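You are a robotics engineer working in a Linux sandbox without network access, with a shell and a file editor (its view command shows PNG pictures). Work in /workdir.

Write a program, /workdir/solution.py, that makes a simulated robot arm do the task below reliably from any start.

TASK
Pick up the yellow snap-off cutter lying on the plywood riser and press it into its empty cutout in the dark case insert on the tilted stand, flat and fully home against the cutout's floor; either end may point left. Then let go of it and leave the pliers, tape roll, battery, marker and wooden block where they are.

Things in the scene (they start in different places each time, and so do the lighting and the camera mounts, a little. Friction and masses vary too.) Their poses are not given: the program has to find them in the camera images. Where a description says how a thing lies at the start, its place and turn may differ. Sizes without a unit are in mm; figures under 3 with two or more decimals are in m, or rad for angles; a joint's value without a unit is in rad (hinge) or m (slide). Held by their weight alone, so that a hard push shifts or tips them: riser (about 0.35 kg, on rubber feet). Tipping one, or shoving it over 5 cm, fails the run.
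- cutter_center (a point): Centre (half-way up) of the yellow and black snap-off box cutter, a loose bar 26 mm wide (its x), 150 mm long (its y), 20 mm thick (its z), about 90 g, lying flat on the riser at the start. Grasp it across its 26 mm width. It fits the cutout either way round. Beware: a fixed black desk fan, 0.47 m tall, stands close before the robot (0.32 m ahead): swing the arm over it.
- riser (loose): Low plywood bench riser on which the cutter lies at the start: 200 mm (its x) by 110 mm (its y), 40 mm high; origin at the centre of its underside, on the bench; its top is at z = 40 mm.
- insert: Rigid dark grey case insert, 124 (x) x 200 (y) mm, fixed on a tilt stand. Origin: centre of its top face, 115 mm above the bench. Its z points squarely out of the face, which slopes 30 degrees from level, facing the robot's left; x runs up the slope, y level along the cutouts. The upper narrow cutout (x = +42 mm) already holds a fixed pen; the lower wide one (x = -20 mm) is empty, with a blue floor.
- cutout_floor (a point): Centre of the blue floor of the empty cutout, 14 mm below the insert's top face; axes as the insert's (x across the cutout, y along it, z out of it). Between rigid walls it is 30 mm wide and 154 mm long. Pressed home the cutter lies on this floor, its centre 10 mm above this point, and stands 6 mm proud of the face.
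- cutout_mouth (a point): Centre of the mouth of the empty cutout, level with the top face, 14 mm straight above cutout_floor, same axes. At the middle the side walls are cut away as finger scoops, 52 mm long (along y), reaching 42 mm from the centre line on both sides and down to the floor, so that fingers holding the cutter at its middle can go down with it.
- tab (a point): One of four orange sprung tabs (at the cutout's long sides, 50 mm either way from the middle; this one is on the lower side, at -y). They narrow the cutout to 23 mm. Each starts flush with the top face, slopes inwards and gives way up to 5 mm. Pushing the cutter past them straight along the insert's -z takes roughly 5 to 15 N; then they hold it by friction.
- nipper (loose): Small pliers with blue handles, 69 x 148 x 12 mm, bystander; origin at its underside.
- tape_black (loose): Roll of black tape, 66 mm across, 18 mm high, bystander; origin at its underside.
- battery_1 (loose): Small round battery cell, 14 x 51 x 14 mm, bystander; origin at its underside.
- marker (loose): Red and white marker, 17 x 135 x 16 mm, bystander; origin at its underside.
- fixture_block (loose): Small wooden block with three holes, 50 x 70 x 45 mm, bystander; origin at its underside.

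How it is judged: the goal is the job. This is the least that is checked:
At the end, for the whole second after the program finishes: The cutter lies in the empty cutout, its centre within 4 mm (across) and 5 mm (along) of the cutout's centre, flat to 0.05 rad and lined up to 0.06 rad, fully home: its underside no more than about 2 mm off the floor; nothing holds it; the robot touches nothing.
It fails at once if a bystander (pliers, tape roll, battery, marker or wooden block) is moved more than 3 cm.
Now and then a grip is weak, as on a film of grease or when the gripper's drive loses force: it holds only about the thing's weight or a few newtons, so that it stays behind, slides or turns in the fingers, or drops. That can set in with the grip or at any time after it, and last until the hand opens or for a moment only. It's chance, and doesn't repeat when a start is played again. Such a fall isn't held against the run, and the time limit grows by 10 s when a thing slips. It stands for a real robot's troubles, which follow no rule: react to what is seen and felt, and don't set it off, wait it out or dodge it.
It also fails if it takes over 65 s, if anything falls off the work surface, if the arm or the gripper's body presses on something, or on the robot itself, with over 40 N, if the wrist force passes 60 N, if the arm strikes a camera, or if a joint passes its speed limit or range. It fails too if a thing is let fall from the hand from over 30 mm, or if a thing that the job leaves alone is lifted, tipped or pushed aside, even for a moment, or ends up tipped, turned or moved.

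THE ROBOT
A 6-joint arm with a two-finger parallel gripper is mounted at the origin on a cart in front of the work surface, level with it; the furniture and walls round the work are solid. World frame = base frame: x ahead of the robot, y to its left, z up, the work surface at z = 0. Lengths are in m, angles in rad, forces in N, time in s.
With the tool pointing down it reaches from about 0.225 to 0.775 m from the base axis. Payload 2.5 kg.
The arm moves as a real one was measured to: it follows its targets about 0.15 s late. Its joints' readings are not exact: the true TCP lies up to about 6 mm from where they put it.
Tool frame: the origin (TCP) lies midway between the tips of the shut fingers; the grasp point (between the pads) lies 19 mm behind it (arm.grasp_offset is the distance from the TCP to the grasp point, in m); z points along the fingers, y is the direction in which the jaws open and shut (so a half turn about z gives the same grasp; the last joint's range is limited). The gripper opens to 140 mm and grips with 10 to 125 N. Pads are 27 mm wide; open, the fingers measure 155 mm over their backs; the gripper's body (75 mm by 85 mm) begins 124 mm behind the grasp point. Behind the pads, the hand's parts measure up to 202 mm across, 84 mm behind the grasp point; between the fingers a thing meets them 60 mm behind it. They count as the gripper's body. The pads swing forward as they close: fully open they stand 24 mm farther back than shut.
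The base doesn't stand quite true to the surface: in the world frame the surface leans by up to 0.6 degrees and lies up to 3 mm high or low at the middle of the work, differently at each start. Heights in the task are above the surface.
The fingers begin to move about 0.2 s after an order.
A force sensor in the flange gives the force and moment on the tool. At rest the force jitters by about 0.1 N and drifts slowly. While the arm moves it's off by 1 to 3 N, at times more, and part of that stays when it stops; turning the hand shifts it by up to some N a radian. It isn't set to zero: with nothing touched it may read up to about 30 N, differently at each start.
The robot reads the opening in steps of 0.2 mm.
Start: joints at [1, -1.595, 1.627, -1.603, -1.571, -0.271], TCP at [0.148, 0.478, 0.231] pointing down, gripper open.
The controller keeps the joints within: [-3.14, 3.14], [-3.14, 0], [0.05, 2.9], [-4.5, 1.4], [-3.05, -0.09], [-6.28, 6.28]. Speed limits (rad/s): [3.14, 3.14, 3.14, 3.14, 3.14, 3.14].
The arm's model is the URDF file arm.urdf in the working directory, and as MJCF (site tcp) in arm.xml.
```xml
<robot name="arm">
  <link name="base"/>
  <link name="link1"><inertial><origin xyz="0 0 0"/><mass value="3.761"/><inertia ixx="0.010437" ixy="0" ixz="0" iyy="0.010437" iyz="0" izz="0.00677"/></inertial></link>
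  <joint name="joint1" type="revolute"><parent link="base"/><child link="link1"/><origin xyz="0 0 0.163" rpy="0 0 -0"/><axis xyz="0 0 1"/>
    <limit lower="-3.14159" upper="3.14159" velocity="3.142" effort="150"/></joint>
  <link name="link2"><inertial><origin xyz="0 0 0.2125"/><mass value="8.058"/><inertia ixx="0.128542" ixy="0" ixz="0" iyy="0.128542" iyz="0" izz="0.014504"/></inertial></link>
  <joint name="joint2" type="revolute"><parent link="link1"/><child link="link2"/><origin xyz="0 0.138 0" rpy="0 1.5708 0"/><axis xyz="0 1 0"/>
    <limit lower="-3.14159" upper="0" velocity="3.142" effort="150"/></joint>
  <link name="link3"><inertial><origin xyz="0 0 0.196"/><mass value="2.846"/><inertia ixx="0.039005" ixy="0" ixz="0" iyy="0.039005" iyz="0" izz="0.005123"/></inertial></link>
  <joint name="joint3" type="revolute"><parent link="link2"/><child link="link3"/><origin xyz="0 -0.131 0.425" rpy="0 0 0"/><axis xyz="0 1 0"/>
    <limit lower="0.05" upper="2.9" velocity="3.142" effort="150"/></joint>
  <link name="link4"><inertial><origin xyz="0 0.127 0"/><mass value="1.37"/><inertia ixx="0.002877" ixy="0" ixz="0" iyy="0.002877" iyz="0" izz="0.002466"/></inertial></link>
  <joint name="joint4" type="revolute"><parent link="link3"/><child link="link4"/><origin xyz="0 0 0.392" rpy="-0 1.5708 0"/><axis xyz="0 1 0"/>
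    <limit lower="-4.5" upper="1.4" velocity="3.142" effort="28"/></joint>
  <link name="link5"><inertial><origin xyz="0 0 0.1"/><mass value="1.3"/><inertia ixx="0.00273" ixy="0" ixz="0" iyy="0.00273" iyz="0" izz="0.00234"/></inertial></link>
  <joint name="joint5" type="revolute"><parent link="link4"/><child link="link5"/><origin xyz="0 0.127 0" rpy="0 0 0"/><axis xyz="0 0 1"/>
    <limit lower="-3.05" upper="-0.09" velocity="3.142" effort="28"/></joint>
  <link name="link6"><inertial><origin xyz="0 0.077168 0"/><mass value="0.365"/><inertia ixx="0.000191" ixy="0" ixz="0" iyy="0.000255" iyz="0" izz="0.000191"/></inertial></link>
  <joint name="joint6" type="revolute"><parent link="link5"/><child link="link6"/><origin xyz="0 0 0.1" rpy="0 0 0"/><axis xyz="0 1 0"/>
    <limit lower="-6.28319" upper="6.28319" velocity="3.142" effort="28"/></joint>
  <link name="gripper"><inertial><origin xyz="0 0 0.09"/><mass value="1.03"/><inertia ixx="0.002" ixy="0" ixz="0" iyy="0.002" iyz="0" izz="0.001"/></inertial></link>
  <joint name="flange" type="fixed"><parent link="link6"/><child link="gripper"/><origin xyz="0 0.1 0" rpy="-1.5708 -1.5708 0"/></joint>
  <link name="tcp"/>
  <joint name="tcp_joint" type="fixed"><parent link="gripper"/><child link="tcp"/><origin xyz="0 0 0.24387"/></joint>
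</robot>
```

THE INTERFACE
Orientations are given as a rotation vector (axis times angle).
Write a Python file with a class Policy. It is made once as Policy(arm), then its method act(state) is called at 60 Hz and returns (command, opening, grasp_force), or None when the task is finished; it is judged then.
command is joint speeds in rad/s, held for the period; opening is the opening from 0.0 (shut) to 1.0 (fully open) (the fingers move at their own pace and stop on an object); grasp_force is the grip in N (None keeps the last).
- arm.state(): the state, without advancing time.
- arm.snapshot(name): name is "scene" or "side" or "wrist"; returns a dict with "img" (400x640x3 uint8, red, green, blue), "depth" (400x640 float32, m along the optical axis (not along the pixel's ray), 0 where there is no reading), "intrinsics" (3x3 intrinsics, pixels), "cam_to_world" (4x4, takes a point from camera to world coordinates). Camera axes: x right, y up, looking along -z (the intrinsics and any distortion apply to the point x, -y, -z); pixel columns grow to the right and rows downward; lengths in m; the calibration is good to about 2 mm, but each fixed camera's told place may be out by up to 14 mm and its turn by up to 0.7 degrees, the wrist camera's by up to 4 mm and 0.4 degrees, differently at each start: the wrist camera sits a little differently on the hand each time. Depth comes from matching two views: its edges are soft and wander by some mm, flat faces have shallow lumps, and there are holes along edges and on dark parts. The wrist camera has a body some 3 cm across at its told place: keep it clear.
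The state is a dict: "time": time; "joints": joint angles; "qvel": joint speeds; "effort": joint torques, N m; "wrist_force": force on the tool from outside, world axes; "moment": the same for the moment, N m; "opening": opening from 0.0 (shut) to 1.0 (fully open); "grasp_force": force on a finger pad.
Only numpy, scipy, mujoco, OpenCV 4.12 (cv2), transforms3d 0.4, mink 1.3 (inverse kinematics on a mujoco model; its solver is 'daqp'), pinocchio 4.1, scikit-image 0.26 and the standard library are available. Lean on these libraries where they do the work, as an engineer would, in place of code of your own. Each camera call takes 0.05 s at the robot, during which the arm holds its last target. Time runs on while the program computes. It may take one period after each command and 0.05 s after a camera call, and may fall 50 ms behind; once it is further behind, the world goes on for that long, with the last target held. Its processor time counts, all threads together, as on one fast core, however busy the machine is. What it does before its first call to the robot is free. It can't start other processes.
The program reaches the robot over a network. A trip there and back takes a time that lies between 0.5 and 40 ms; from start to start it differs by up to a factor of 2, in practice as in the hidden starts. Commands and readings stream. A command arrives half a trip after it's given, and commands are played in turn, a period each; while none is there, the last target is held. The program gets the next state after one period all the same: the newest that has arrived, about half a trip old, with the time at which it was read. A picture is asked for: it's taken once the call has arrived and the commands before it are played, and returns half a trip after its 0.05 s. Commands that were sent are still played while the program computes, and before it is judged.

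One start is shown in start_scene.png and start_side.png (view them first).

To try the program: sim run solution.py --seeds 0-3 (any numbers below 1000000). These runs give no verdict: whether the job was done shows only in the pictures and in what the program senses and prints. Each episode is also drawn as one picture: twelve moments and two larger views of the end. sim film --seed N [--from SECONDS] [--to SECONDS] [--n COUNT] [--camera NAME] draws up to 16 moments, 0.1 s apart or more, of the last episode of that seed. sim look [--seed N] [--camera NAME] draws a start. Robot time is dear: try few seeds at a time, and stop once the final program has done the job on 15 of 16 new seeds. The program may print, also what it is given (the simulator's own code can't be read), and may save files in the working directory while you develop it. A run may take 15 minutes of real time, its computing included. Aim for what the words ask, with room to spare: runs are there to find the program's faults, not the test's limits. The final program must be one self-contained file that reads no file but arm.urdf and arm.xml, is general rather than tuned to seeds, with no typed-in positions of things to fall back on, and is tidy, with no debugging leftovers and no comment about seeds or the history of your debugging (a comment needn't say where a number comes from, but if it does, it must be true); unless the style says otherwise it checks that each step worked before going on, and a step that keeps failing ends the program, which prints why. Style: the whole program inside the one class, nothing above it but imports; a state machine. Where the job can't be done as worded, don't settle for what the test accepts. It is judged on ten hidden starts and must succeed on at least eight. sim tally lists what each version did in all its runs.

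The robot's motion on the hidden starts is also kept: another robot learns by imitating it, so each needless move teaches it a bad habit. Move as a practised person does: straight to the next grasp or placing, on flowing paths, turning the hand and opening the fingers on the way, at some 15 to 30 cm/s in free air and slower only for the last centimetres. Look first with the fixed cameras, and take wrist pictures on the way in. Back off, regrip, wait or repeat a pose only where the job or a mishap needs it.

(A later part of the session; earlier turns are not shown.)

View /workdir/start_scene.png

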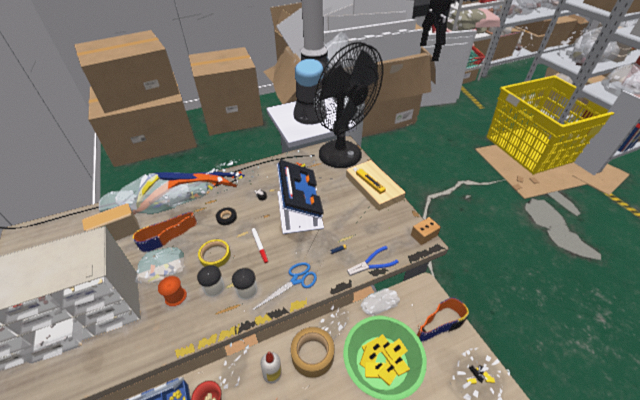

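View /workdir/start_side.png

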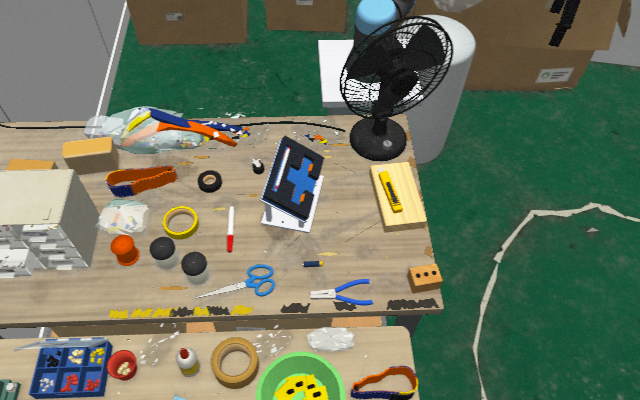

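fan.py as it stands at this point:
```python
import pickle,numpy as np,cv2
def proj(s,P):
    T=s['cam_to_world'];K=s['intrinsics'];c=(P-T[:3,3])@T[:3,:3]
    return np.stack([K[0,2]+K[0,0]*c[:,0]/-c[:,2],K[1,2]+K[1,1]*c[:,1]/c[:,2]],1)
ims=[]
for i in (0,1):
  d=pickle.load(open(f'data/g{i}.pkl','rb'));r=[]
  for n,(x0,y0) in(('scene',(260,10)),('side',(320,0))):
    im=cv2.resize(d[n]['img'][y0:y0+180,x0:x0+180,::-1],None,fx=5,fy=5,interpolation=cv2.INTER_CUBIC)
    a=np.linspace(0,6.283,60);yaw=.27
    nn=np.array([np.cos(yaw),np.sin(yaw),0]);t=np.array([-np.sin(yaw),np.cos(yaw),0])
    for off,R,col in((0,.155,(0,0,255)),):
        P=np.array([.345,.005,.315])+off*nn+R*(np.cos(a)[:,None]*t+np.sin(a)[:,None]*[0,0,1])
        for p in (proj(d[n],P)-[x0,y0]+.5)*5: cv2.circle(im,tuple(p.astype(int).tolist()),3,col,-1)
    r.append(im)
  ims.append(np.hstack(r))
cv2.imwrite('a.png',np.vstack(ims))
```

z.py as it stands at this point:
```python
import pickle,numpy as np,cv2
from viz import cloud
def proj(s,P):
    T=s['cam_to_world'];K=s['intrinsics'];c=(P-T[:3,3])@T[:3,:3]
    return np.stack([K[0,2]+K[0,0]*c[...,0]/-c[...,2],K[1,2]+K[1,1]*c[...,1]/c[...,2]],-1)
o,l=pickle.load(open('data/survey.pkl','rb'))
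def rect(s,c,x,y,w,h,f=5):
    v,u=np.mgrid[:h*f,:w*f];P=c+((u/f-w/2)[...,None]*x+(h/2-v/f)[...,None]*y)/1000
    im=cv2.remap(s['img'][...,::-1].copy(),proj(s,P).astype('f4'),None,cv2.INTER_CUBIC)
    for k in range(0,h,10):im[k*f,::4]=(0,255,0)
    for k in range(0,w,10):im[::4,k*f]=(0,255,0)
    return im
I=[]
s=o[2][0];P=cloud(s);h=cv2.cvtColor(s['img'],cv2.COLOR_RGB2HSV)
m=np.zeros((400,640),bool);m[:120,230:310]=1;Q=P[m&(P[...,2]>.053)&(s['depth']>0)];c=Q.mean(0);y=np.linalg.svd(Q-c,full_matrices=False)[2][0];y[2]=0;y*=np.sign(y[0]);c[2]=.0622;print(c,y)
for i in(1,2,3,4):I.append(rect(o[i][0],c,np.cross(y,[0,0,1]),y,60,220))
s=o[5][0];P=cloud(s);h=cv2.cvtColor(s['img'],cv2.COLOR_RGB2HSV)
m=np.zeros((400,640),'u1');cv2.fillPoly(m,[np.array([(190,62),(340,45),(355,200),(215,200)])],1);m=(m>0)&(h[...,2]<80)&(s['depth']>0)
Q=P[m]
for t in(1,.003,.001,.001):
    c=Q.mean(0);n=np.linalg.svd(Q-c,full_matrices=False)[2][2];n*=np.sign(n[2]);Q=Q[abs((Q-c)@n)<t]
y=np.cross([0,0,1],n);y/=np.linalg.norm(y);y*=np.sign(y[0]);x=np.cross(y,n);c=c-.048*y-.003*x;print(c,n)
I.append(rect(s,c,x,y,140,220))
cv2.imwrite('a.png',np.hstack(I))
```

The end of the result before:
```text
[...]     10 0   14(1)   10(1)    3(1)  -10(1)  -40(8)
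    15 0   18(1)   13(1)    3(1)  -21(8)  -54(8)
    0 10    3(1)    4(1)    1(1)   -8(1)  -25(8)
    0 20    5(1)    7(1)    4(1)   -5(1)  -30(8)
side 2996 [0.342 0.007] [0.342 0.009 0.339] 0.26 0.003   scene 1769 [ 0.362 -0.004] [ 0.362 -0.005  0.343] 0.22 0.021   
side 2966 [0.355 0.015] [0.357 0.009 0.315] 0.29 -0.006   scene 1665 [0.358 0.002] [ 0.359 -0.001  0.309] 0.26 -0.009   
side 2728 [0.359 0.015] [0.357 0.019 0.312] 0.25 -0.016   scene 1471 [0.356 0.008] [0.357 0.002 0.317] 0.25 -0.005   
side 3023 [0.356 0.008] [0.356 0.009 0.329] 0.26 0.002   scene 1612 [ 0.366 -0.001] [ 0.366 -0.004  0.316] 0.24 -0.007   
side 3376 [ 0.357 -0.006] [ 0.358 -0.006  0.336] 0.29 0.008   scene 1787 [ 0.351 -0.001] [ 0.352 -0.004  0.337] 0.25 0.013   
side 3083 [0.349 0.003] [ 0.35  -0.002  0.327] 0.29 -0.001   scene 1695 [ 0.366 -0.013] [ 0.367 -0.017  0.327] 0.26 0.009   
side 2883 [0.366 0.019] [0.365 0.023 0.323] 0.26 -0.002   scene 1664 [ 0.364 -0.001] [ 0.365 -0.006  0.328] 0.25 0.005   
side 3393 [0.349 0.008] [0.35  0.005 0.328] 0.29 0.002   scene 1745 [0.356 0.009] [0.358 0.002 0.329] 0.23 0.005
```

```bash
cd /workdir; cat > solution.py <<'E'
import cv2
import mink
import mujoco
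import numpy as np
from scipy.interpolate import BPoly
from scipy.ndimage import map_coordinates
from scipy.spatial.transform import Rotation


class Policy:
    """Picks the cutter off the riser and presses it into its cutout.

    Each state is a generator that yields one command a period and returns the next state:

        look -> approach -> reach -> grip -> carry -> align -> press -> release -> inspect
                              ^                                                      |
                              +---- recover <---- (put_down) <---- any failed check -+

    Poses are 4x4 matrices. The cutout's frame is at its mouth and the cutter's at its centre;
    in both, x runs across, y along and away from the robot, and z out of the top face.
    The hand leans along the cutter, which keeps the wrist and forearm off the fan.
    """

    DT = 1 / 60
    UP = np.array([0.0, 0.0, 1.0])

    # Sizes, m.
    WIDTH, LENGTH, THICKNESS = 0.026, 0.150, 0.020
    NOSE = -0.053                   # where the yellow body ends and the blade begins
    STRIPE = (-0.0155, 0.0535)      # the black stripe's ends; the butt is at +LENGTH / 2
    ROUNDING = 0.003
    CUTOUT_DEPTH = 0.014
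    SLOPE = np.radians(30)
    FAN_AHEAD, FAN_TOP = 0.32, 0.47
    FAN_HUB_HEIGHT, FAN_RADIUS = 0.288, 0.149
    STROKE, PAD_WIDTH = 0.140, 0.027

    # Motion: m, m/s, m/s^2, s.
    FAST, NEAR, SLOW, ENTER, CREEP = 0.28, 0.15, 0.04, 0.012, 0.004
    ACCELERATION = 0.6
    LAG = 0.18
    STANDOFF, HOVER, TIP_GAP = 0.11, 0.022, 0.0045
    CLEARANCE = 0.015
    OPEN, RELEASE = 0.052, 0.042

    # Forces, N.
    GRIP, TOUCH, HOME = 60.0, 8.0, 24.0

    TRIES = 5

    def __init__(self, arm):
        self.arm = arm
        self.build_model()
        self.state = self.joints = self.target = None
        self.speed = 0.0
        self.gap = self.STROKE
        self.cutter = self.cutout = self.fan = self.mount = None
        self.in_hand = None             # the cutter's pose in the tool frame
        self.butt = 1                   # which way along its y the cutter's butt points
        self.first_sight = True
        self.failures = 0
        self.running = self.look()

    def act(self, state):
        self.state = state
        if self.joints is None:
            self.joints = np.array(state["joints"])
            self.target = self.forward(self.joints)
        while self.running is not None:
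            try:
                return next(self.running), self.gap / self.STROKE, self.GRIP
            except StopIteration as finished:
                self.running = finished.value() if finished.value else None
        return None

    def retry(self, why, next_state):
        """Counts a failed check and names the state that mends it, or gives up."""
        self.failures += 1
        if self.failures > self.TRIES:
            print(f"Giving up: {why}.")
            return None
        print(f"{self.state['time']:.1f} s: {why}.")
        return next_state

    # ------------------------------------------------------------------ states

    def look(self):
        """Finds cutter, cutout and fan roughly with a fixed camera."""
        self.mount = self.invert(self.target) @ self.arm.snapshot("wrist")["cam_to_world"]
        for camera in ("side", "scene"):
            view = self.take(camera)
            self.cutter = self.spot_cutter(view, self.UP)
            self.cutout = self.spot_cutout(view)
            self.fan = self.spot_fan(view)
            if all(pose is not None for pose in (self.cutter, self.cutout, self.fan)):
                return self.approach
        yield from self.wait(0.1)
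        return self.retry("the cutter, the cutout or the fan is not in sight", self.look)

    def approach(self):
        """Swings round the fan to just above the cutter, on the lowest arc that clears it."""
        goal = self.shifted(self.choose_grasp(), self.STANDOFF * self.UP)
        start, end = self.target[:3, 3], goal[:3, 3]
        middle = (start + end) / 2
        outward = self.unit(middle * [1, 1, 0])
        span = np.linalg.norm(end - start)
        best, best_room = None, -np.inf
        for bulge in (0.0, 0.05, 0.10, 0.15, 0.20):
            via = [middle + bulge * outward + (start[2] - middle[2] + bulge / 2) * self.UP,
                   end + (0.1 * span + bulge / 2) * self.UP]
            path = self.path(goal, via)
            room = self.clearance([path(u) for u in np.linspace(0.05, 1, 20)])
            if room > best_room:
                best, best_room = path, room
            if room > 3 * self.CLEARANCE:
                break
        if best_room < 0:
            print("Giving up: there is no clear way to the cutter.")
            return None
        self.gap = self.OPEN
        yield from self.follow(best, self.FAST, self.SLOW)
        return self.reach

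    def reach(self):
        """Measures the cutter with the wrist camera and brings the fingers down round it."""
        view = self.take("wrist")
        cutter = self.measure_cutter(view, self.cutter)
        if cutter is None:
            return self.retry("the wrist camera does not find the cutter", self.recover)
        if self.first_sight:
            # The fixed camera's error is much the same for everything it saw.
            error = cutter[:3, 3] - self.cutter[:3, 3]
            self.cutout, self.fan = self.shifted(self.cutout, error), self.shifted(self.fan, error)
            self.first_sight = False
        self.cutter = cutter
        grasp = self.choose_grasp()
        normal = cutter[:3, 2]
        above = self.shifted(grasp, 0.015 * normal)
        yield from self.follow(self.path(above, [above[:3, 3] + 0.04 * normal]), self.NEAR, self.SLOW)
        if (yield from self.follow(self.path(grasp), self.SLOW, stop=self.touching(normal))):
            yield from self.follow(self.path(self.shifted(self.tool(), 0.002 * normal)), self.SLOW)
            if (self.target[:3, 3] - grasp[:3, 3]) @ normal > 0.008:
                return self.retry("the fingers landed on something", self.recover)
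        return self.grip

    def grip(self):
        """Shuts the fingers and checks the width and the force of the hold."""
        self.gap = 0.0
        yield from self.wait(1.5, until=lambda: self.state["grasp_force"] > 0.8 * self.GRIP)
        if not self.holding():
            return self.retry("the fingers did not close on the cutter's sides", self.recover)
        if self.state["grasp_force"] < 0.5 * self.GRIP:
            yield from self.open_fingers(self.RELEASE)
            return self.retry("the grip is weak", self.grip)
        self.in_hand = self.invert(self.tool()) @ self.cutter
        return self.press if self.in_mouth() else self.carry

    def carry(self):
        """Takes the cutter in one arc to just above the cutout."""
        goal = self.hand_for(self.HOVER)
        start, end = self.target[:3, 3], goal[:3, 3]
        rise = max(end[2] - start[2], 0) + 0.01
        path = self.path(goal, [start + rise * self.UP, end + 0.03 * self.cutout[:3, 2]])
        if (yield from self.follow(path, self.FAST, self.SLOW / 2, stop=lambda: not self.holding())):
            return self.retry("the cutter slipped out of the fingers", self.recover)
        return self.align

    def align(self):
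        """Measures cutter and cutout in one picture, so that the camera's errors cancel."""
        view = self.take("wrist")
        if not self.holding():
            return self.retry("the cutter slipped out of the fingers", self.recover)
        cutter = self.measure_cutter(view, view["tool"] @ self.in_hand)
        cutout = self.measure_cutout(view, self.cutout)
        if cutter is None or cutout is None:
            yield from self.wait(0.2)
            return self.retry("the cutter or the cutout is not seen clearly", self.align)
        self.cutout, self.in_hand = cutout, self.invert(view["tool"]) @ cutter
        if not self.hold_fits():
            return self.retry("the cutter has shifted in the fingers", self.put_down)
        goal = self.hand_for(0.003)
        yield from self.follow(self.path(goal, [goal[:3, 3] + 0.01 * cutout[:3, 2]]), self.SLOW, self.ENTER)
        return self.press

    def press(self):
        """Pushes the cutter past the tabs until the floor pushes back."""
        normal = self.cutout[:3, 2]
        home = self.touching(normal, self.HOME)
        felt = yield from self.follow(self.path(self.hand_for(0.002 - self.CUTOUT_DEPTH)),
                                      self.ENTER, self.CREEP, stop=home)
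        if not felt:
            yield from self.follow(self.path(self.hand_for(-0.004 - self.CUTOUT_DEPTH)), self.CREEP, stop=home)
        return self.release

    def release(self):
        """Lets go and draws the fingers straight out of the scoops."""
        normal = self.cutout[:3, 2]
        self.cutter = self.tool() @ self.in_hand
        yield from self.open_fingers(self.RELEASE)
        yield from self.follow(self.path(self.shifted(self.target, 0.07 * normal)), self.NEAR)
        return self.inspect

    def inspect(self):
        """Checks that the cutter lies home."""
        view = self.take("wrist")
        cutter = self.measure_cutter(view, self.cutter)
        cutout = self.measure_cutout(view, self.cutout)
        if cutter is None:
            return self.retry("the cutter is not in the cutout", self.recover)
        self.cutter, self.cutout = cutter, self.cutout if cutout is None else cutout
        lie = self.invert(self.cutout) @ cutter
        raised = lie[2, 3] + self.CUTOUT_DEPTH - self.THICKNESS / 2
        if not self.in_mouth() or raised > 0.0013 or abs(lie[2, 1]) > 0.02 or abs(lie[2, 0]) > 0.05:
            self.gap = self.OPEN
            return self.retry(f"the cutter is not home ({1000 * raised:.1f} mm up)", self.reach)
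        yield from self.wait(self.LAG)
        print(f"Done: the cutter is home ({1000 * raised:.1f} mm off the floor).")
        return None

    def put_down(self):
        return self.recover
        yield

    def recover(self):
        return None
        yield

    # ------------------------------------------------------------------ checks

    def holding(self):
        return abs(self.state["opening"] * self.STROKE - self.WIDTH) < 0.004

    def hold_fits(self):
        """Whether the fingers, as they hold the cutter, go into the scoops and stay off the floor."""
        hand = self.invert(self.in_hand)
        tip = hand[2, 3] + self.THICKNESS / 2 - abs(hand[2, 0]) * self.PAD_WIDTH / 2
        return (abs(hand[1, 3]) < 0.008 and tip > -0.002
                and self.clearance([self.hand_for(-self.CUTOUT_DEPTH)]) > -0.005)

    def in_mouth(self):
        """Whether the cutter lies between the cutout's walls, home or not."""
        lie = self.invert(self.cutout) @ self.cutter
        return (abs(lie[0, 3]) < 0.003 and abs(lie[1, 3]) < 0.003 and abs(lie[0, 1]) < 0.04
                and lie[2, 3] - self.THICKNESS / 2 + abs(lie[2, 1]) * self.LENGTH / 2 < -0.001)

    def touching(self, direction, force=TOUCH):
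        """A test for a push on the hand along `direction`, counted from the present reading."""
        zero = np.array(self.state["wrist_force"])

        def test():
            push = self.state["wrist_force"] - zero
            return push @ direction > force or np.linalg.norm(push) > force + 8
        return test

    # ------------------------------------------------------------------ planning

    def build_model(self):
        """The arm with rough solids round its links, and the fan and insert as obstacles."""
        spec = mujoco.MjSpec.from_file("arm.xml")
        kind = mujoco.mjtGeom
        links = [spec.body(body).add_geom(type=kind.mjGEOM_CAPSULE, fromto=ends, size=[radius, 0, 0])
                 for body, ends, radius in (
                     ("link2", [0, 0, 0, 0, 0, 0.4], 0.05),
                     ("link3", [0, 0.02, 0, 0, 0.14, 0], 0.055),
                     ("link3", [0, 0, 0, 0, 0, 0.392], 0.038),
                     ("link4", [0, -0.02, 0, 0, 0.12, 0], 0.04),
                     ("link5", [0, 0, -0.01, 0, 0, 0.11], 0.04),
                     ("link6", [0, -0.02, 0, 0, 0.1, 0], 0.04),
                     ("gripper", [0, 0, 0, 0, 0, 0.09], 0.045),
                     ("gripper", [0.07, -0.03, 0.02, 0.07, 0.03, 0.02], 0.02),
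                     ("gripper", [0, -0.055, 0.145, 0, 0.055, 0.145], 0.025))]
        fingers = spec.body("gripper").add_geom(type=kind.mjGEOM_BOX, pos=[0, 0, 0.207], size=[0.0135, 0.034, 0.035])
        fan = spec.worldbody.add_body(mocap=True)
        cage = [fan.add_geom(type=kind.mjGEOM_CYLINDER, fromto=[back, 0, 0, front, 0, 0], size=[radius, 0, 0])
                for back, front, radius in ((-0.02, 0.02, self.FAN_RADIUS), (-0.045, 0.045, 0.1), (-0.11, 0.06, 0.05))]
        insert = spec.worldbody.add_body(mocap=True).add_geom(
            type=kind.mjGEOM_BOX, pos=[0.02, 0, -0.015], size=[0.062, 0.1, 0.015])
        model = spec.compile()
        self.pairs = [(a.id, b.id) for a in links for b in cage + [insert]] + [(fingers.id, b.id) for b in cage]
        self.robot = mink.Configuration(model)
        self.task = mink.FrameTask("tcp", "site", position_cost=1.0, orientation_cost=0.3, lm_damping=1.0)
        self.limits = [mink.ConfigurationLimit(model)]

    def forward(self, joints):
        self.robot.update(joints)
        return self.robot.get_transform_frame_to_world("tcp", "site").as_matrix()

    def tool(self):
        return self.forward(np.array(self.state["joints"]))

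    def inverse(self, pose, joints):
        """Joint angles for a tool pose, sought from `joints`; None if it is out of reach."""
        self.robot.update(joints)
        self.task.set_target(mink.SE3.from_matrix(pose))
        for _ in range(30):
            self.robot.integrate_inplace(mink.solve_ik(self.robot, [self.task], 1.0, "daqp", limits=self.limits), 1.0)
            if np.abs(self.task.compute_error(self.robot)).max() < 1e-4:
                return self.robot.q
        return None

    def clearance(self, poses):
        """The least distance from the arm to the fan and the insert over some tool poses."""
        model, data = self.robot.model, self.robot.data
        for i, obstacle in enumerate((self.fan, self.cutout)):
            data.mocap_pos[i] = obstacle[:3, 3]
            mujoco.mju_mat2Quat(data.mocap_quat[i], obstacle[:3, :3].ravel())
        joints, least = self.joints, np.inf
        for pose in poses:
            joints = self.inverse(pose, joints)
            if joints is None:
                return -np.inf
            least = min(least, *(mujoco.mj_geomDistance(model, data, a, b, 0.1, None) for a, b in self.pairs))
        return least

    def hand_on_cutter(self, pitch, roll=0.0):
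        """The tool's pose on the cutter, leaning by `pitch` along it and by `roll` across it."""
        lean = Rotation.from_euler("xy", [-pitch, roll]).as_matrix()
        corner = abs(np.sin(pitch)) * self.PAD_WIDTH / 2 + abs(np.sin(roll)) * self.WIDTH / 2
        return self.pose(lean @ [[0, 1, 0], [1, 0, 0], [0, 0, -1]], [0, 0, self.TIP_GAP + corner - self.THICKNESS / 2])

    def hand_for(self, height, in_hand=None):
        """The tool pose that holds the cutter's underside `height` above the cutout's mouth."""
        cutter = self.shifted(self.cutout, (height + self.THICKNESS / 2) * self.cutout[:3, 2])
        return cutter @ self.invert(self.in_hand if in_hand is None else in_hand)

    def choose_grasp(self):
        """The grasp that leaves the most room both here and in the cutout, rolled only if need be."""
        pitches = np.radians([8, 12, 16, 20, 24, 28])
        placed = [self.clearance([self.hand_for(-self.CUTOUT_DEPTH, self.invert(self.hand_on_cutter(pitch)))])
                  for pitch in pitches]
        best, best_score = None, -np.inf
        for roll in np.radians([0, 5, 10]):
            for pitch, room in zip(pitches, placed):
                grasp = self.cutter @ self.hand_on_cutter(pitch, roll)
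                score = min(room, self.clearance([grasp]), 2 * self.CLEARANCE) - 0.02 * roll - 0.005 * pitch
                if best is None or score > best_score:
                    best, best_score = grasp, score
            if best_score > self.CLEARANCE:
                break
        return best

    # ------------------------------------------------------------------ motion

    def path(self, goal, via=()):
        """A Bezier curve of poses over 0..1 from the present target; the turn ends early."""
        start = self.target
        curve = BPoly(np.array([start[:3, 3], *via, goal[:3, 3]])[:, None], [0, 1])
        turn = Rotation.from_matrix(start[:3, :3].T @ goal[:3, :3]).as_rotvec()

        def at(u):
            share = min(u / 0.9, 1.0)
            return self.pose(start[:3, :3] @ cv2.Rodrigues(turn * share ** 2 * (3 - 2 * share))[0], curve(u))
        return at

    def follow(self, path, speed, end_speed=0.0, stop=None):
        """Runs along a path, keeping the speed it came with. Returns True if `stop` ended it."""
        grid = np.linspace(0, 1, 41)
        poses = np.array([path(u) for u in grid])
        moves = np.linalg.norm(np.diff(poses[:, :3, 3], axis=0), axis=1)
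        turns = np.linalg.norm(np.diff(poses[:, :3, :3], axis=0), axis=(1, 2)) / np.sqrt(2)
        distance = np.r_[0, np.cumsum(np.hypot(moves, 0.2 * turns))]
        done = 0.0
        while done < distance[-1]:
            if stop is not None and stop():
                self.speed = 0.0
                return True
            braking = np.sqrt(end_speed ** 2 + 2 * self.ACCELERATION * (distance[-1] - done))
            self.speed = min(speed, braking, self.speed + self.ACCELERATION * self.DT)
            done += self.speed * self.DT
            yield self.step_to(path(np.interp(done, distance, grid)))
        self.speed = end_speed
        return False

    def step_to(self, pose):
        """The joint speeds that take the target to `pose` in one period."""
        joints = self.inverse(pose, self.joints)
        speeds = np.zeros(6) if joints is None else (joints - self.joints) / self.DT
        speeds /= max(1.0, np.abs(speeds).max() / 2.0)
        self.joints = self.joints + speeds * self.DT
        self.target = self.forward(self.joints)
        return speeds

    def wait(self, seconds, until=None):
        self.speed = 0.0
        end = self.state["time"] + seconds
        while self.state["time"] < end and not (until and until()):
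            yield np.zeros(6)

    def open_fingers(self, gap):
        self.gap = gap
        yield from self.wait(1.5, until=lambda: self.state["opening"] * self.STROKE > gap - 0.008)

    # ------------------------------------------------------------------ seeing

    def take(self, camera):
        return self.prepare(self.arm.snapshot(camera))

    def prepare(self, shot):
        """A picture with its colour masks; its camera frame has y down and z ahead."""
        hsv = cv2.cvtColor(shot["img"], cv2.COLOR_RGB2HSV)
        depth = shot["depth"]
        return {"rgb": shot["img"], "depth": depth, "K": shot["intrinsics"],
                "camera": shot["cam_to_world"] @ np.diag([1.0, -1, -1, 1]),
                "tool": shot["cam_to_world"] @ self.invert(self.mount),
                "nearest": cv2.erode(np.where(depth > 0, depth, 9).astype(np.float32), np.ones((5, 5))),
                "yellow": cv2.inRange(hsv, (20, 175, 70), (34, 255, 255)) > 0,
                "blue": cv2.inRange(hsv, (100, 120, 70), (116, 255, 255)) > 0,
                "dark": cv2.inRange(hsv, (0, 0, 0), (180, 150, 100)) > 0,
                "steel": cv2.inRange(hsv, (0, 0, 110), (180, 40, 255)) > 0}

    def cloud(self, view, mask):
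        """The world points of the masked pixels that have a depth, with their rows and columns."""
        rows, cols = np.nonzero(mask & (view["depth"] > 0))
        points = self.rays(view, np.c_[cols, rows]) * view["depth"][rows, cols, None]
        return self.apply(view["camera"], points), rows, cols

    def blobs(self, view, colour, low, high):
        """The point clouds of one colour's patches within reach and between two heights, largest first."""
        points, rows, cols = self.cloud(view, view[colour])
        keep = ((points[:, 2] > low) & (points[:, 2] < high) & (points[:, 0] > 0.2)
                & (np.linalg.norm(points[:, :2], axis=1) < 0.8))
        points, rows, cols = points[keep], rows[keep], cols[keep]
        mask = np.zeros(view["depth"].shape, np.uint8)
        mask[rows, cols] = 1
        labels = cv2.connectedComponents(cv2.dilate(mask, np.ones((3, 3))))[1][rows, cols]
        counts = np.bincount(labels)
        return [points[labels == label] for label in np.argsort(-counts)[:8] if counts[label] > 40]

    def spot_fan(self, view):
        """The fan's head, from its blades: x is its axis."""
        points = self.cloud(view, view["dark"])[0]
        points = points[(points[:, 2] > 0.18) & (points[:, 2] < self.FAN_TOP)
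                        & (np.hypot(points[:, 0] - self.FAN_AHEAD, points[:, 1]) < 0.2)]
        if len(points) < 200:
            return None
        for _ in range(3):
            centre = np.median(points, axis=0)
            across = self.axes(points * [1, 1, 0])[0]
            points = points[np.abs((points - centre) @ np.cross(across, self.UP)) < 0.05]
        pose = self.frame(across * np.sign(across[1]), self.UP, centre)
        pose[2, 3] = self.FAN_HUB_HEIGHT
        return pose

    def spot_cutout(self, view):
        """The cutout's rough pose: a blue patch in a dark face of the right size."""
        dark = self.cloud(view, view["dark"])[0]
        dark = dark[(dark[:, 2] > 0.05) & (dark[:, 2] < 0.18)]
        for blue in self.blobs(view, "blue", 0.05, 0.16):
            centre = blue.mean(axis=0)
            face = dark[np.linalg.norm(dark - centre, axis=1) < 0.135]
            if len(face) < 300:
                continue
            for _ in range(2):
                normal = self.axes(face)[2]
                face = face[np.abs((face - face.mean(axis=0)) @ normal) < 0.012]
            normal = normal * np.sign(normal[2])
            if abs(np.arccos(normal[2]) - self.SLOPE) > 0.25:
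                continue
            downhill = self.unit(normal * [1, 1, 0])
            normal = np.sin(self.SLOPE) * downhill + np.cos(self.SLOPE) * self.UP
            ray = self.unit(view["camera"][:3, 3] - centre)
            mouth = centre + ray * ((face.mean(axis=0) - centre) @ normal) / (ray @ normal)
            guess = self.frame(np.cross(downhill, self.UP), normal, mouth)
            return self.fit(view, guess, *self.cutout_model(), turn=(0.03, 0.03, 0.2), reaches=(0.015, 0.008, 0.006))[0]
        return None

    def spot_cutter(self, view, normal, near=None):
        """The cutter's rough pose: a yellow bar, its top facing about along `normal`."""
        for points in self.blobs(view, "yellow", -0.02, 0.25):
            if near is not None and np.linalg.norm(points - near, axis=1).min() > 0.05:
                continue
            along = self.axes(points)[0]
            pose = self.frame(along * np.sign(along[0]), normal, points.mean(axis=0))
            low, high = np.percentile(self.apply(self.invert(pose), points), [2, 98], axis=0)
            size = high - low
            if size[0] > 0.045 or not (0.09 if near is None else 0.04) < size[1] < 0.16:
                continue
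            middle = (low + high) / 2
            pose[:3, 3] = self.apply(pose, np.array([middle[0], middle[1], high[2] - self.THICKNESS / 2]))
            return self.slide_cutter(view, pose)
        return None

    def slide_cutter(self, view, pose):
        """Slides the cutter's pattern along a bar, either way round, to where it matches best."""
        top = self.THICKNESS / 2
        y = np.arange(-0.09, 0.09, 0.002)
        body = np.where((y > self.NOSE) & (y < self.LENGTH / 2), 1, -1)
        blade = np.where((y < self.NOSE) & (y > -self.LENGTH / 2), 1, -0.2)
        stripe = np.where((y > self.STRIPE[0]) & (y < self.STRIPE[1]), 0.5, -0.5)
        shifts = np.arange(-0.06, 0.06, 0.002)
        best = -np.inf
        for butt in (1, -1):
            def sample(colour, x, z):
                points = np.stack(np.broadcast_arrays(x, shifts[:, None] + butt * y, z), axis=-1)
                pixels, depth = self.project(view, pose, points)
                seen = self.pick(view["nearest"], pixels) > depth - 0.025
                return np.where(self.pick(view[colour], pixels), 1.0, -1.0) * seen
            yellow = np.max([sample("yellow", x, top) for x in (-0.009, 0.0, 0.009)], axis=0)
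            scores = yellow @ body - sample("yellow", 0.0, top) @ (stripe * (body > 0)) + sample("steel", 0.0, 0.0) @ blade
            if scores.max() > best:
                best, self.butt, shift = scores.max(), butt, shifts[scores.argmax()]
        return self.shifted(pose, shift * pose[:3, 1])

    def measure_cutter(self, view, guess):
        """The cutter's pose from a wrist picture, or None."""
        rough = self.spot_cutter(view, guess[:3, 2], near=guess[:3, 3])
        if rough is None:
            return None
        pose, edges = self.fit(view, rough, *self.cutter_model(), turn=(0.2, 0.1, 0.2), reaches=(0.008, 0.004, 0.002))
        return pose if edges[0] >= 12 and edges[1] >= 3 else None

    def measure_cutout(self, view, guess):
        """The cutout's pose from a wrist picture, or None."""
        pose, edges = self.fit(view, guess, *self.cutout_model(), turn=(0.1, 0.1, 0.1), reaches=(0.014, 0.006, 0.002))
        return pose if edges[0] >= 10 and edges[1] >= 6 else None

    def cutter_model(self):
        """Edges (see `fit`) and top-face points of the cutter."""
        r = self.ROUNDING
        x, z = self.WIDTH / 2 - r, self.THICKNESS / 2 - r
        nose, butt = self.butt * (self.NOSE + r), self.butt * (self.LENGTH / 2 - r)
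        near, far = self.butt * np.array(self.STRIPE)
        top = self.THICKNESS / 2
        edges = [((s * x, 0.9 * nose), (s * x, 0.9 * butt), (s, 0), z, -z, r, "yellow", None) for s in (-1, 1)]
        edges += [((-0.008, butt), (0.008, butt), (0, self.butt), z, -z, r, "yellow", None),
                  ((-0.008, nose), (0.008, nose), (0, -self.butt), z, -z, r, "yellow", None),
                  ((-0.004, near), (0.004, near), (0, self.butt), top, top, 0, "yellow", None)]
        return edges, self.grid((-0.007, 0.007), sorted((0.9 * nose, 0.9 * butt)), top, 0.0035)

    def cutout_model(self):
        """Edges (see `fit`) and face points of the insert."""
        floor = -self.CUTOUT_DEPTH
        walls = [((0.042, -0.022), (0.042, 0.022), (1, 0))]
        rim = [((0.082, -0.095), (0.082, 0.095), (1, 0))]
        face = [self.grid((0.046, 0.05), (-0.094, 0.094), 0, 0.004)]
        for s in (-1, 1):
            walls += [((-0.011, s * 0.077), (0.011, s * 0.077), (0, s)),
                      ((0.02, s * 0.026), (0.039, s * 0.026), (0, s)),
                      ((-0.02, s * 0.026), (-0.036, s * 0.026), (0, s))]
            walls += [((t * 0.015, s * 0.065), (t * 0.015, s * 0.073), (t, 0)) for t in (-1, 1)]
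            rim += [((-0.038, s * 0.1), (0.078, s * 0.1), (0, s)),
                    ((-0.042, s * 0.03), (-0.042, s * 0.095), (-1, 0))]
            face += [self.grid(xs, sorted((s * y, s * 0.094)), 0, 0.005)
                     for xs, y in (((-0.036, -0.021), 0.032), ((0.021, 0.042), 0.032), ((-0.016, 0.076), 0.084))]
        edges = [(*wall, floor, 0.0, 0, "blue", "dark") for wall in walls]
        edges += [(*side, 0.0, np.nan, 0, "dark", None) for side in rim]
        return edges, np.vstack(face)

    def fit(self, view, guess, edges, face, turn, reaches):
        """Refines a pose so that the edges meet the colour picture and the face meets the depth.

        An edge is (from, to, outward, z as seen from inside, z as seen from outside, rounding,
        colour inside, colour outside). `turn` is how far, in rad, the guess may be out about each
        axis. Returns the pose and how many edge points agree with it across and along.
        """
        pose = guess
        prior = 0.0005 / np.r_[turn, 0.03, 0.03, 0.03]
        for reach in reaches:
            camera = self.invert(pose) @ view["camera"]
            points, normals, errors = self.match_edges(view, pose, edges, reach)
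            count = len(points)
            pixels, _ = self.project(view, pose, face)
            seen = self.apply(camera, self.rays(view, np.round(pixels)) * self.pick(view["depth"], pixels)[:, None])
            near = np.abs(seen[:, 2] - face[:, 2]) < reach
            points = np.vstack([points, seen[near]])
            normals = np.vstack([normals, np.tile(self.UP, (near.sum(), 1))])
            errors = np.r_[errors, (seen - face)[near, 2]]
            jacobian = np.c_[np.cross(points, normals), normals]
            drift = self.invert(guess) @ pose
            drift = np.r_[cv2.Rodrigues(drift[:3, :3])[0].ravel(), drift[:3, 3]]
            step = np.zeros(6)
            for scale in np.geomspace(reach, reach / 5, 5):
                weights = 1 / (1 + ((errors - jacobian @ step) / scale) ** 2)
                step = np.linalg.lstsq(np.vstack([jacobian * weights[:, None], np.diag(prior)]),
                                       np.r_[errors * weights, -prior * drift], rcond=None)[0]
            pose = pose @ self.pose(cv2.Rodrigues(step[:3])[0], step[3:])
        agree = np.abs(errors - jacobian @ step)[:count] < 0.0008
        return pose, (np.abs(normals[:count][agree, :2]) > 0.5).sum(axis=0)

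    def match_edges(self, view, pose, edges, reach):
        """Searches across each edge for its colour step. Returns points, normals and offsets."""
        eye = (self.invert(pose) @ view["camera"])[:3, 3]
        found = [(np.empty((0, 3)), np.empty((0, 3)), np.empty(0))]
        for start, end, outward, z_inside, z_outside, rounding, inside, outside in edges:
            z = z_outside if (eye[:2] - start) @ outward > rounding else z_inside
            if np.isnan(z):
                continue
            line = np.subtract((*end, z), (*start, z))
            points = np.linspace((*start, z), (*end, z), min(int(np.linalg.norm(line) / 0.002) + 1, 30))
            normal = self.unit(np.cross(line, points[0] - eye))
            normal *= np.sign(normal[:2] @ outward)
            points = points + rounding * normal
            pixel = np.linalg.norm(points.mean(axis=0) - eye) / view["K"][0, 0]
            half = int(reach / pixel) + 4
            offsets = np.arange(-half, half + 1) * pixel
            pixels, depth = self.project(view, pose, points[:, None] + offsets[:, None] * normal)
            is_in = self.pick(view[inside], pixels)
            is_out = ~is_in if outside is None else self.pick(view[outside], pixels)
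            is_out = is_out & (self.pick(view["nearest"], pixels) > depth - 0.018 - reach)
            steps = is_in[:, :-6] & is_in[:, 2:-4] & ~is_in[:, 3:-3] & is_out[:, 5:-1]
            rows = np.flatnonzero(steps.any(axis=1))
            first = np.where(steps[rows], np.abs(offsets[3:-3]), np.inf).argmin(axis=1)
            # Place the step to a fraction of a pixel by how much of the inside colour lies across it.
            window = pixels[rows[:, None], first[:, None] + np.arange(6)]
            colours = np.stack([map_coordinates(view["rgb"][..., c], [window[..., 1], window[..., 0]], float, order=1)
                                for c in range(3)], axis=-1)
            contrast = colours[:, :1] - colours[:, -1:]
            share = ((colours - colours[:, -1:]) * contrast).sum(axis=-1) / ((contrast ** 2).sum(axis=-1) + 1)
            offset = offsets[first] + (np.clip(share, 0, 1).sum(axis=1) - 0.5) * pixel
            found.append((points[rows], np.tile(normal, (len(rows), 1)), offset))
        return [np.concatenate(part) for part in zip(*found)]

    def project(self, view, pose, points):
        """Pixels and depths of points given in the frame `pose`."""
        seen = self.apply(self.invert(view["camera"]) @ pose, points) @ view["K"].T
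        return seen[..., :2] / seen[..., 2:], seen[..., 2]

    @staticmethod
    def rays(view, pixels):
        return np.c_[pixels, np.ones(len(pixels))] @ np.linalg.inv(view["K"]).T

    @staticmethod
    def pick(image, pixels):
        """The image's values at the nearest pixels; zero outside it."""
        return map_coordinates(image, [pixels[..., 1], pixels[..., 0]], order=0)

    # ------------------------------------------------------------------ geometry

    @staticmethod
    def pose(rotation, position):
        pose = np.eye(4)
        pose[:3, :3], pose[:3, 3] = rotation, position
        return pose

    def frame(self, y, z, origin):
        """A pose with this y axis and its z axis as near `z` as may be."""
        x = self.unit(np.cross(y, z))
        return self.pose(np.c_[x, y, np.cross(x, y)], origin)

    def invert(self, pose):
        return self.pose(pose[:3, :3].T, -pose[:3, :3].T @ pose[:3, 3])

    def shifted(self, pose, offset):
        return self.pose(pose[:3, :3], pose[:3, 3] + offset)

    @staticmethod
    def apply(pose, points):
        return points @ pose[:3, :3].T + pose[:3, 3]

    @staticmethod
    def unit(vector):
        return vector / np.linalg.norm(vector)

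    @staticmethod
    def axes(points):
        """Principal axes as rows, the longest first."""
        return np.linalg.eigh(np.cov(points.T))[1].T[::-1]

    @staticmethod
    def grid(xs, ys, z, step):
        x, y = np.meshgrid(np.arange(xs[0], xs[1] + 1e-6, step), np.arange(ys[0], ys[1] + 1e-6, step))
        return np.c_[x.ravel(), y.ravel(), np.full(x.size, z)]
E
cat > off.py <<'E'
import pickle,numpy as np,cv2,time
from solution import Policy
np.set_printoptions(precision=4,suppress=True,linewidth=160)
def draw(p,v,items,f=2):
    im=cv2.resize(v['rgb'][...,::-1],None,fx=f,fy=f,interpolation=cv2.INTER_CUBIC)
    for pose,model,col in items:
        if pose is None: continue
        pts,n,e=p.match_edges(v,pose,model[0],.002)
        for a in p.project(v,pose,pts)[0]: cv2.circle(im,tuple(((a+.5)*f-.5).round().astype(int).tolist()),1,col,-1)
    return im
def d(T): return None if T is None else np.r_[T[:3,3]*1000,np.degrees([np.arctan2(T[1,1],T[0,1]),np.arcsin(T[2,1]),np.arcsin(T[2,0])])].round(1)
if __name__=="__main__":
  p=Policy(None);I=[]
  for i in range(8):
    g=pickle.load(open(f'data/g{i}.pkl','rb'));p.joints=g['state']['joints'];p.target=p.forward(p.joints);p.mount=p.invert(p.target)@g['wrist']['cam_to_world']
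    for n in('scene','side'):
        t=time.process_time();v=p.prepare(g[n]);p.cutter=p.spot_cutter(v,p.UP);p.cutout=p.spot_cutout(v);p.fan=p.spot_fan(v)
        print(i,n,d(p.cutter),p.butt,d(p.cutout),d(p.fan),round(time.process_time()-t,3))
    t=time.process_time();G=p.choose_grasp();print('   ',d(G),p.clearance([G]),time.process_time()-t)
    t=time.process_time();p.state=g['state'];a=p.approach();next(a);L=a.gi_frame.f_locals;print('   ',L['bulge'],L['best_room'],time.process_time()-t)
  o,l=pickle.load(open('data/survey.pkl','rb'))
  cu=p.frame(np.array([.917,.398,0]),p.UP,[.549,.0145,.052]);co=p.frame(np.array([.995,.096,0]),np.array([-.05,.5,.86]),[.61,-.18,.105])
  for s,_ in o:
    v=p.prepare(s);t=time.process_time();a=p.measure_cutter(v,cu);t1=time.process_time();b=p.measure_cutout(v,co);print(d(a),p.butt,d(b),t1-t,time.process_time()-t1)
    I.append(draw(p,v,[(a,p.cutter_model(),(0,0,255)),(b,p.cutout_model(),(0,255,0))],1.5))
  cv2.imwrite('a.png',np.vstack([np.hstack(I[i:i+2]) for i in(0,2,4)]))
  k=[i for i in range(1,len(l)) if l[i][0]['time']-l[i-1][0]['time']>.03];print([(l[i][0]['joints']-l[i][1]).round(5) for i in k],[l[i][0]['time']-l[i-1][0]['time'] for i in k])
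E
OMP_NUM_THREADS=1 python off.py
```

```text
0 scene None 1 [ 596.4 -261.6  125.7  -15.9   -0.7   28.5] [362.3  -4.9 288.  102.9   0.   -0. ] 0.067
0 side [604.2 -18.   56.3  -8.8  -1.1   0. ] 1 [ 591.8 -258.3  106.3  -15.7   -0.9   29.8] [341.5   9.3 288.  104.8   0.   -0. ] 0.054
    [604.1 -18.   53.6 -98.8   0.  -13.1] 0.024011649635561814 0.019972526999999962
    0.0 0.06690512702514465 0.03250620000000004
1 scene [576.1 -42.3  40.6  11.8   0.9   0. ] 1 [ 458.4 -188.6   94.9   -3.3    2.1   30.4] [359.4  -0.9 288.  104.8   0.   -0. ] 0.069
1 side [580.2 -36.8  46.   12.1   0.    0. ] 1 [ 461.8 -182.6   96.2   -3.     0.2   31.1] [356.5   9.9 288.  106.8   0.   -0. ] 0.063
    [580.2 -36.8  48.  -77.9  -5.  -27.8] 0.0106911680085153 0.026146101000000144
    0.2 0.03550158818945433 0.07413759099999995
2 scene [537.6  19.7  49.8  -0.7  -2.1   0. ] 1 [ 500.2 -181.2   98.6  -14.     1.4   29.6] [357.3   2.5 288.  104.4   0.   -0. ] 0.062
2 side [546.6  21.4  37.4  -1.7   1.3   0. ] 1 [ 519.8 -182.6   86.5  -13.7    0.1   30.1] [357.4  20.7 288.  104.7   0.   -0. ] 0.069
    [546.6  21.4  39.6 -91.5 -10.  -22.3] 0.02154805413839745 0.037092632999999875
    0.05 0.06700455399271023 0.044202429999999904
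3 scene [545.4   5.1  44.8  23.3  -2.3   0. ] 1 [ 664.7 -223.7  124.6    4.5    2.1   32.6] [366.5  -4.  288.  103.6   0.   -0. ] 0.056
3 side [540.6   5.4  51.8  21.7  -2.4   0. ] 1 [ 601.5 -181.8  103.9    5.6   -0.9   31.6] [356.4   9.9 288.  104.7   0.   -0. ] 0.052
    [540.7   5.4  53.1 -68.7 -10.  -22.1] 0.012293995560444214 0.021729939000000087
    0.0 0.04652478121292493 0.030211766000000084
4 scene [526.3 -31.7  64.1 -21.8  -4.1   0. ] 1 [ 569.9 -218.4  115.8  -13.9   -0.6   30.3] [352.8  -3.2 288.  104.3   0.   -0. ] 0.055
4 side [532.  -36.3  61.9 -22.5  -2.6   0. ] 1 [ 582.4 -224.9  112.9  -14.    -0.5   30.9] [357.5  -5.9 288.  106.8   0.   -0. ] 0.049
    [ 531.9  -36.2   60.1 -112.5    0.   -18.6] 0.02813778147968931 0.011704423999999936
    0.1 0.05734691384706357 0.03165508799999994
5 scene [509.  -77.8  59.6 -17.8  -2.4   0. ] 1 [ 591.5 -258.7  113.4   -9.2    0.6   28.6] [367.4 -16.3 288.  104.9   0.   -0. ] 0.06
5 side [497.2 -64.8  52.4 -17.7  -2.4   0. ] 1 [ 583.  -249.   100.6   -9.2    0.9   28.9] [350.3  -1.5 288.  106.5   0.   -0. ] 0.059
    [ 497.2  -64.8   51.5 -107.7    0.   -22.4] 0.0339158153850407 0.012817409999999807
    0.2 0.052310761502386005 0.058001507000000174
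6 scene [554.8 -79.5  55.1 -20.9  -1.    0. ] 1 [ 540.9 -220.6  110.3   -7.2    1.2   29.4] [365.7  -5.6 288.  104.5   0.   -0. ] 0.067
6 side [553.7 -62.8  49.7 -21.3  -0.9   0. ] 1 [ 544.1 -205.   101.3   -8.     0.6   30. ] [364.9  23.7 288.  104.8   0.   -0. ] 0.06
    [ 553.7  -62.8   48.  -111.3    0.   -16.9] 0.047010844819129406 0.017425526000000247
    0.1 0.04564811701914915 0.04107348299999991
7 scene [582.9 -31.5  56.7  -5.1  -0.3   0. ] 1 [ 446.  -195.1  108.2  -11.2    1.    30.7] [357.8   2.4 288.  103.3   0.   -0. ] 0.06
7 side [585.  -36.9  55.7  -3.1  -2.4   0. ] 1 [ 451.7 -203.8  103.8  -10.6    1.    30.8] [350.    5.4 288.  106.7   0.   -0. ] 0.055
    [585.  -36.9  54.9 -93.1   0.  -22.4] 0.023126908366284386 0.015613361000000214
    0.0 0.060067833486643615 0.024188894999999988
None 1 [ 601.4 -176.4   99.4    5.9   -0.8   28.7] 0.024771831000000244 0.02147742099999972
None 1 [ 603.  -175.9  101.9    5.9   -0.4   29.2] 0.023401124000000273 0.019969864000000115
[540.8   4.9  50.9  23.2   0.3 -12.4] 1 [ 605.8 -177.4  107.     5.7   -0.6   30.1] 0.023008279999999992 0.02206077399999984
[538.1   3.8  52.5  22.5  -0.2  -1.9] 1 [ 605.  -180.9  109.8    6.1    0.1   30.7] 0.023243499999999973 0.019684312999999953
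[537.3   3.7  51.4  22.4   0.5  -3.1] 1 [ 603.1 -181.2  108.4    6.    -0.    30.4] 0.025051448000000143 0.026288541
None -1 [ 600.9 -181.5  107.6    5.8   -0.2   30.5] 0.024041739999999923 0.025248701000000207
[array([ 0.,  0.,  0., -0., -0.,  0.]), array([ 0., -0.,  0.,  0., -0.,  0.]), array([ 0.,  0., -0.,  0., -0.,  0.]), array([ 0.,  0., -0.,  0.,  0., -0.]), array([ 0., -0.,  0.,  0.,  0., -0.])] [0.06659999999999977, 0.06660000000000021, 0.06660000000000021, 0.0666000000000011, 0.0666999999999991]
```

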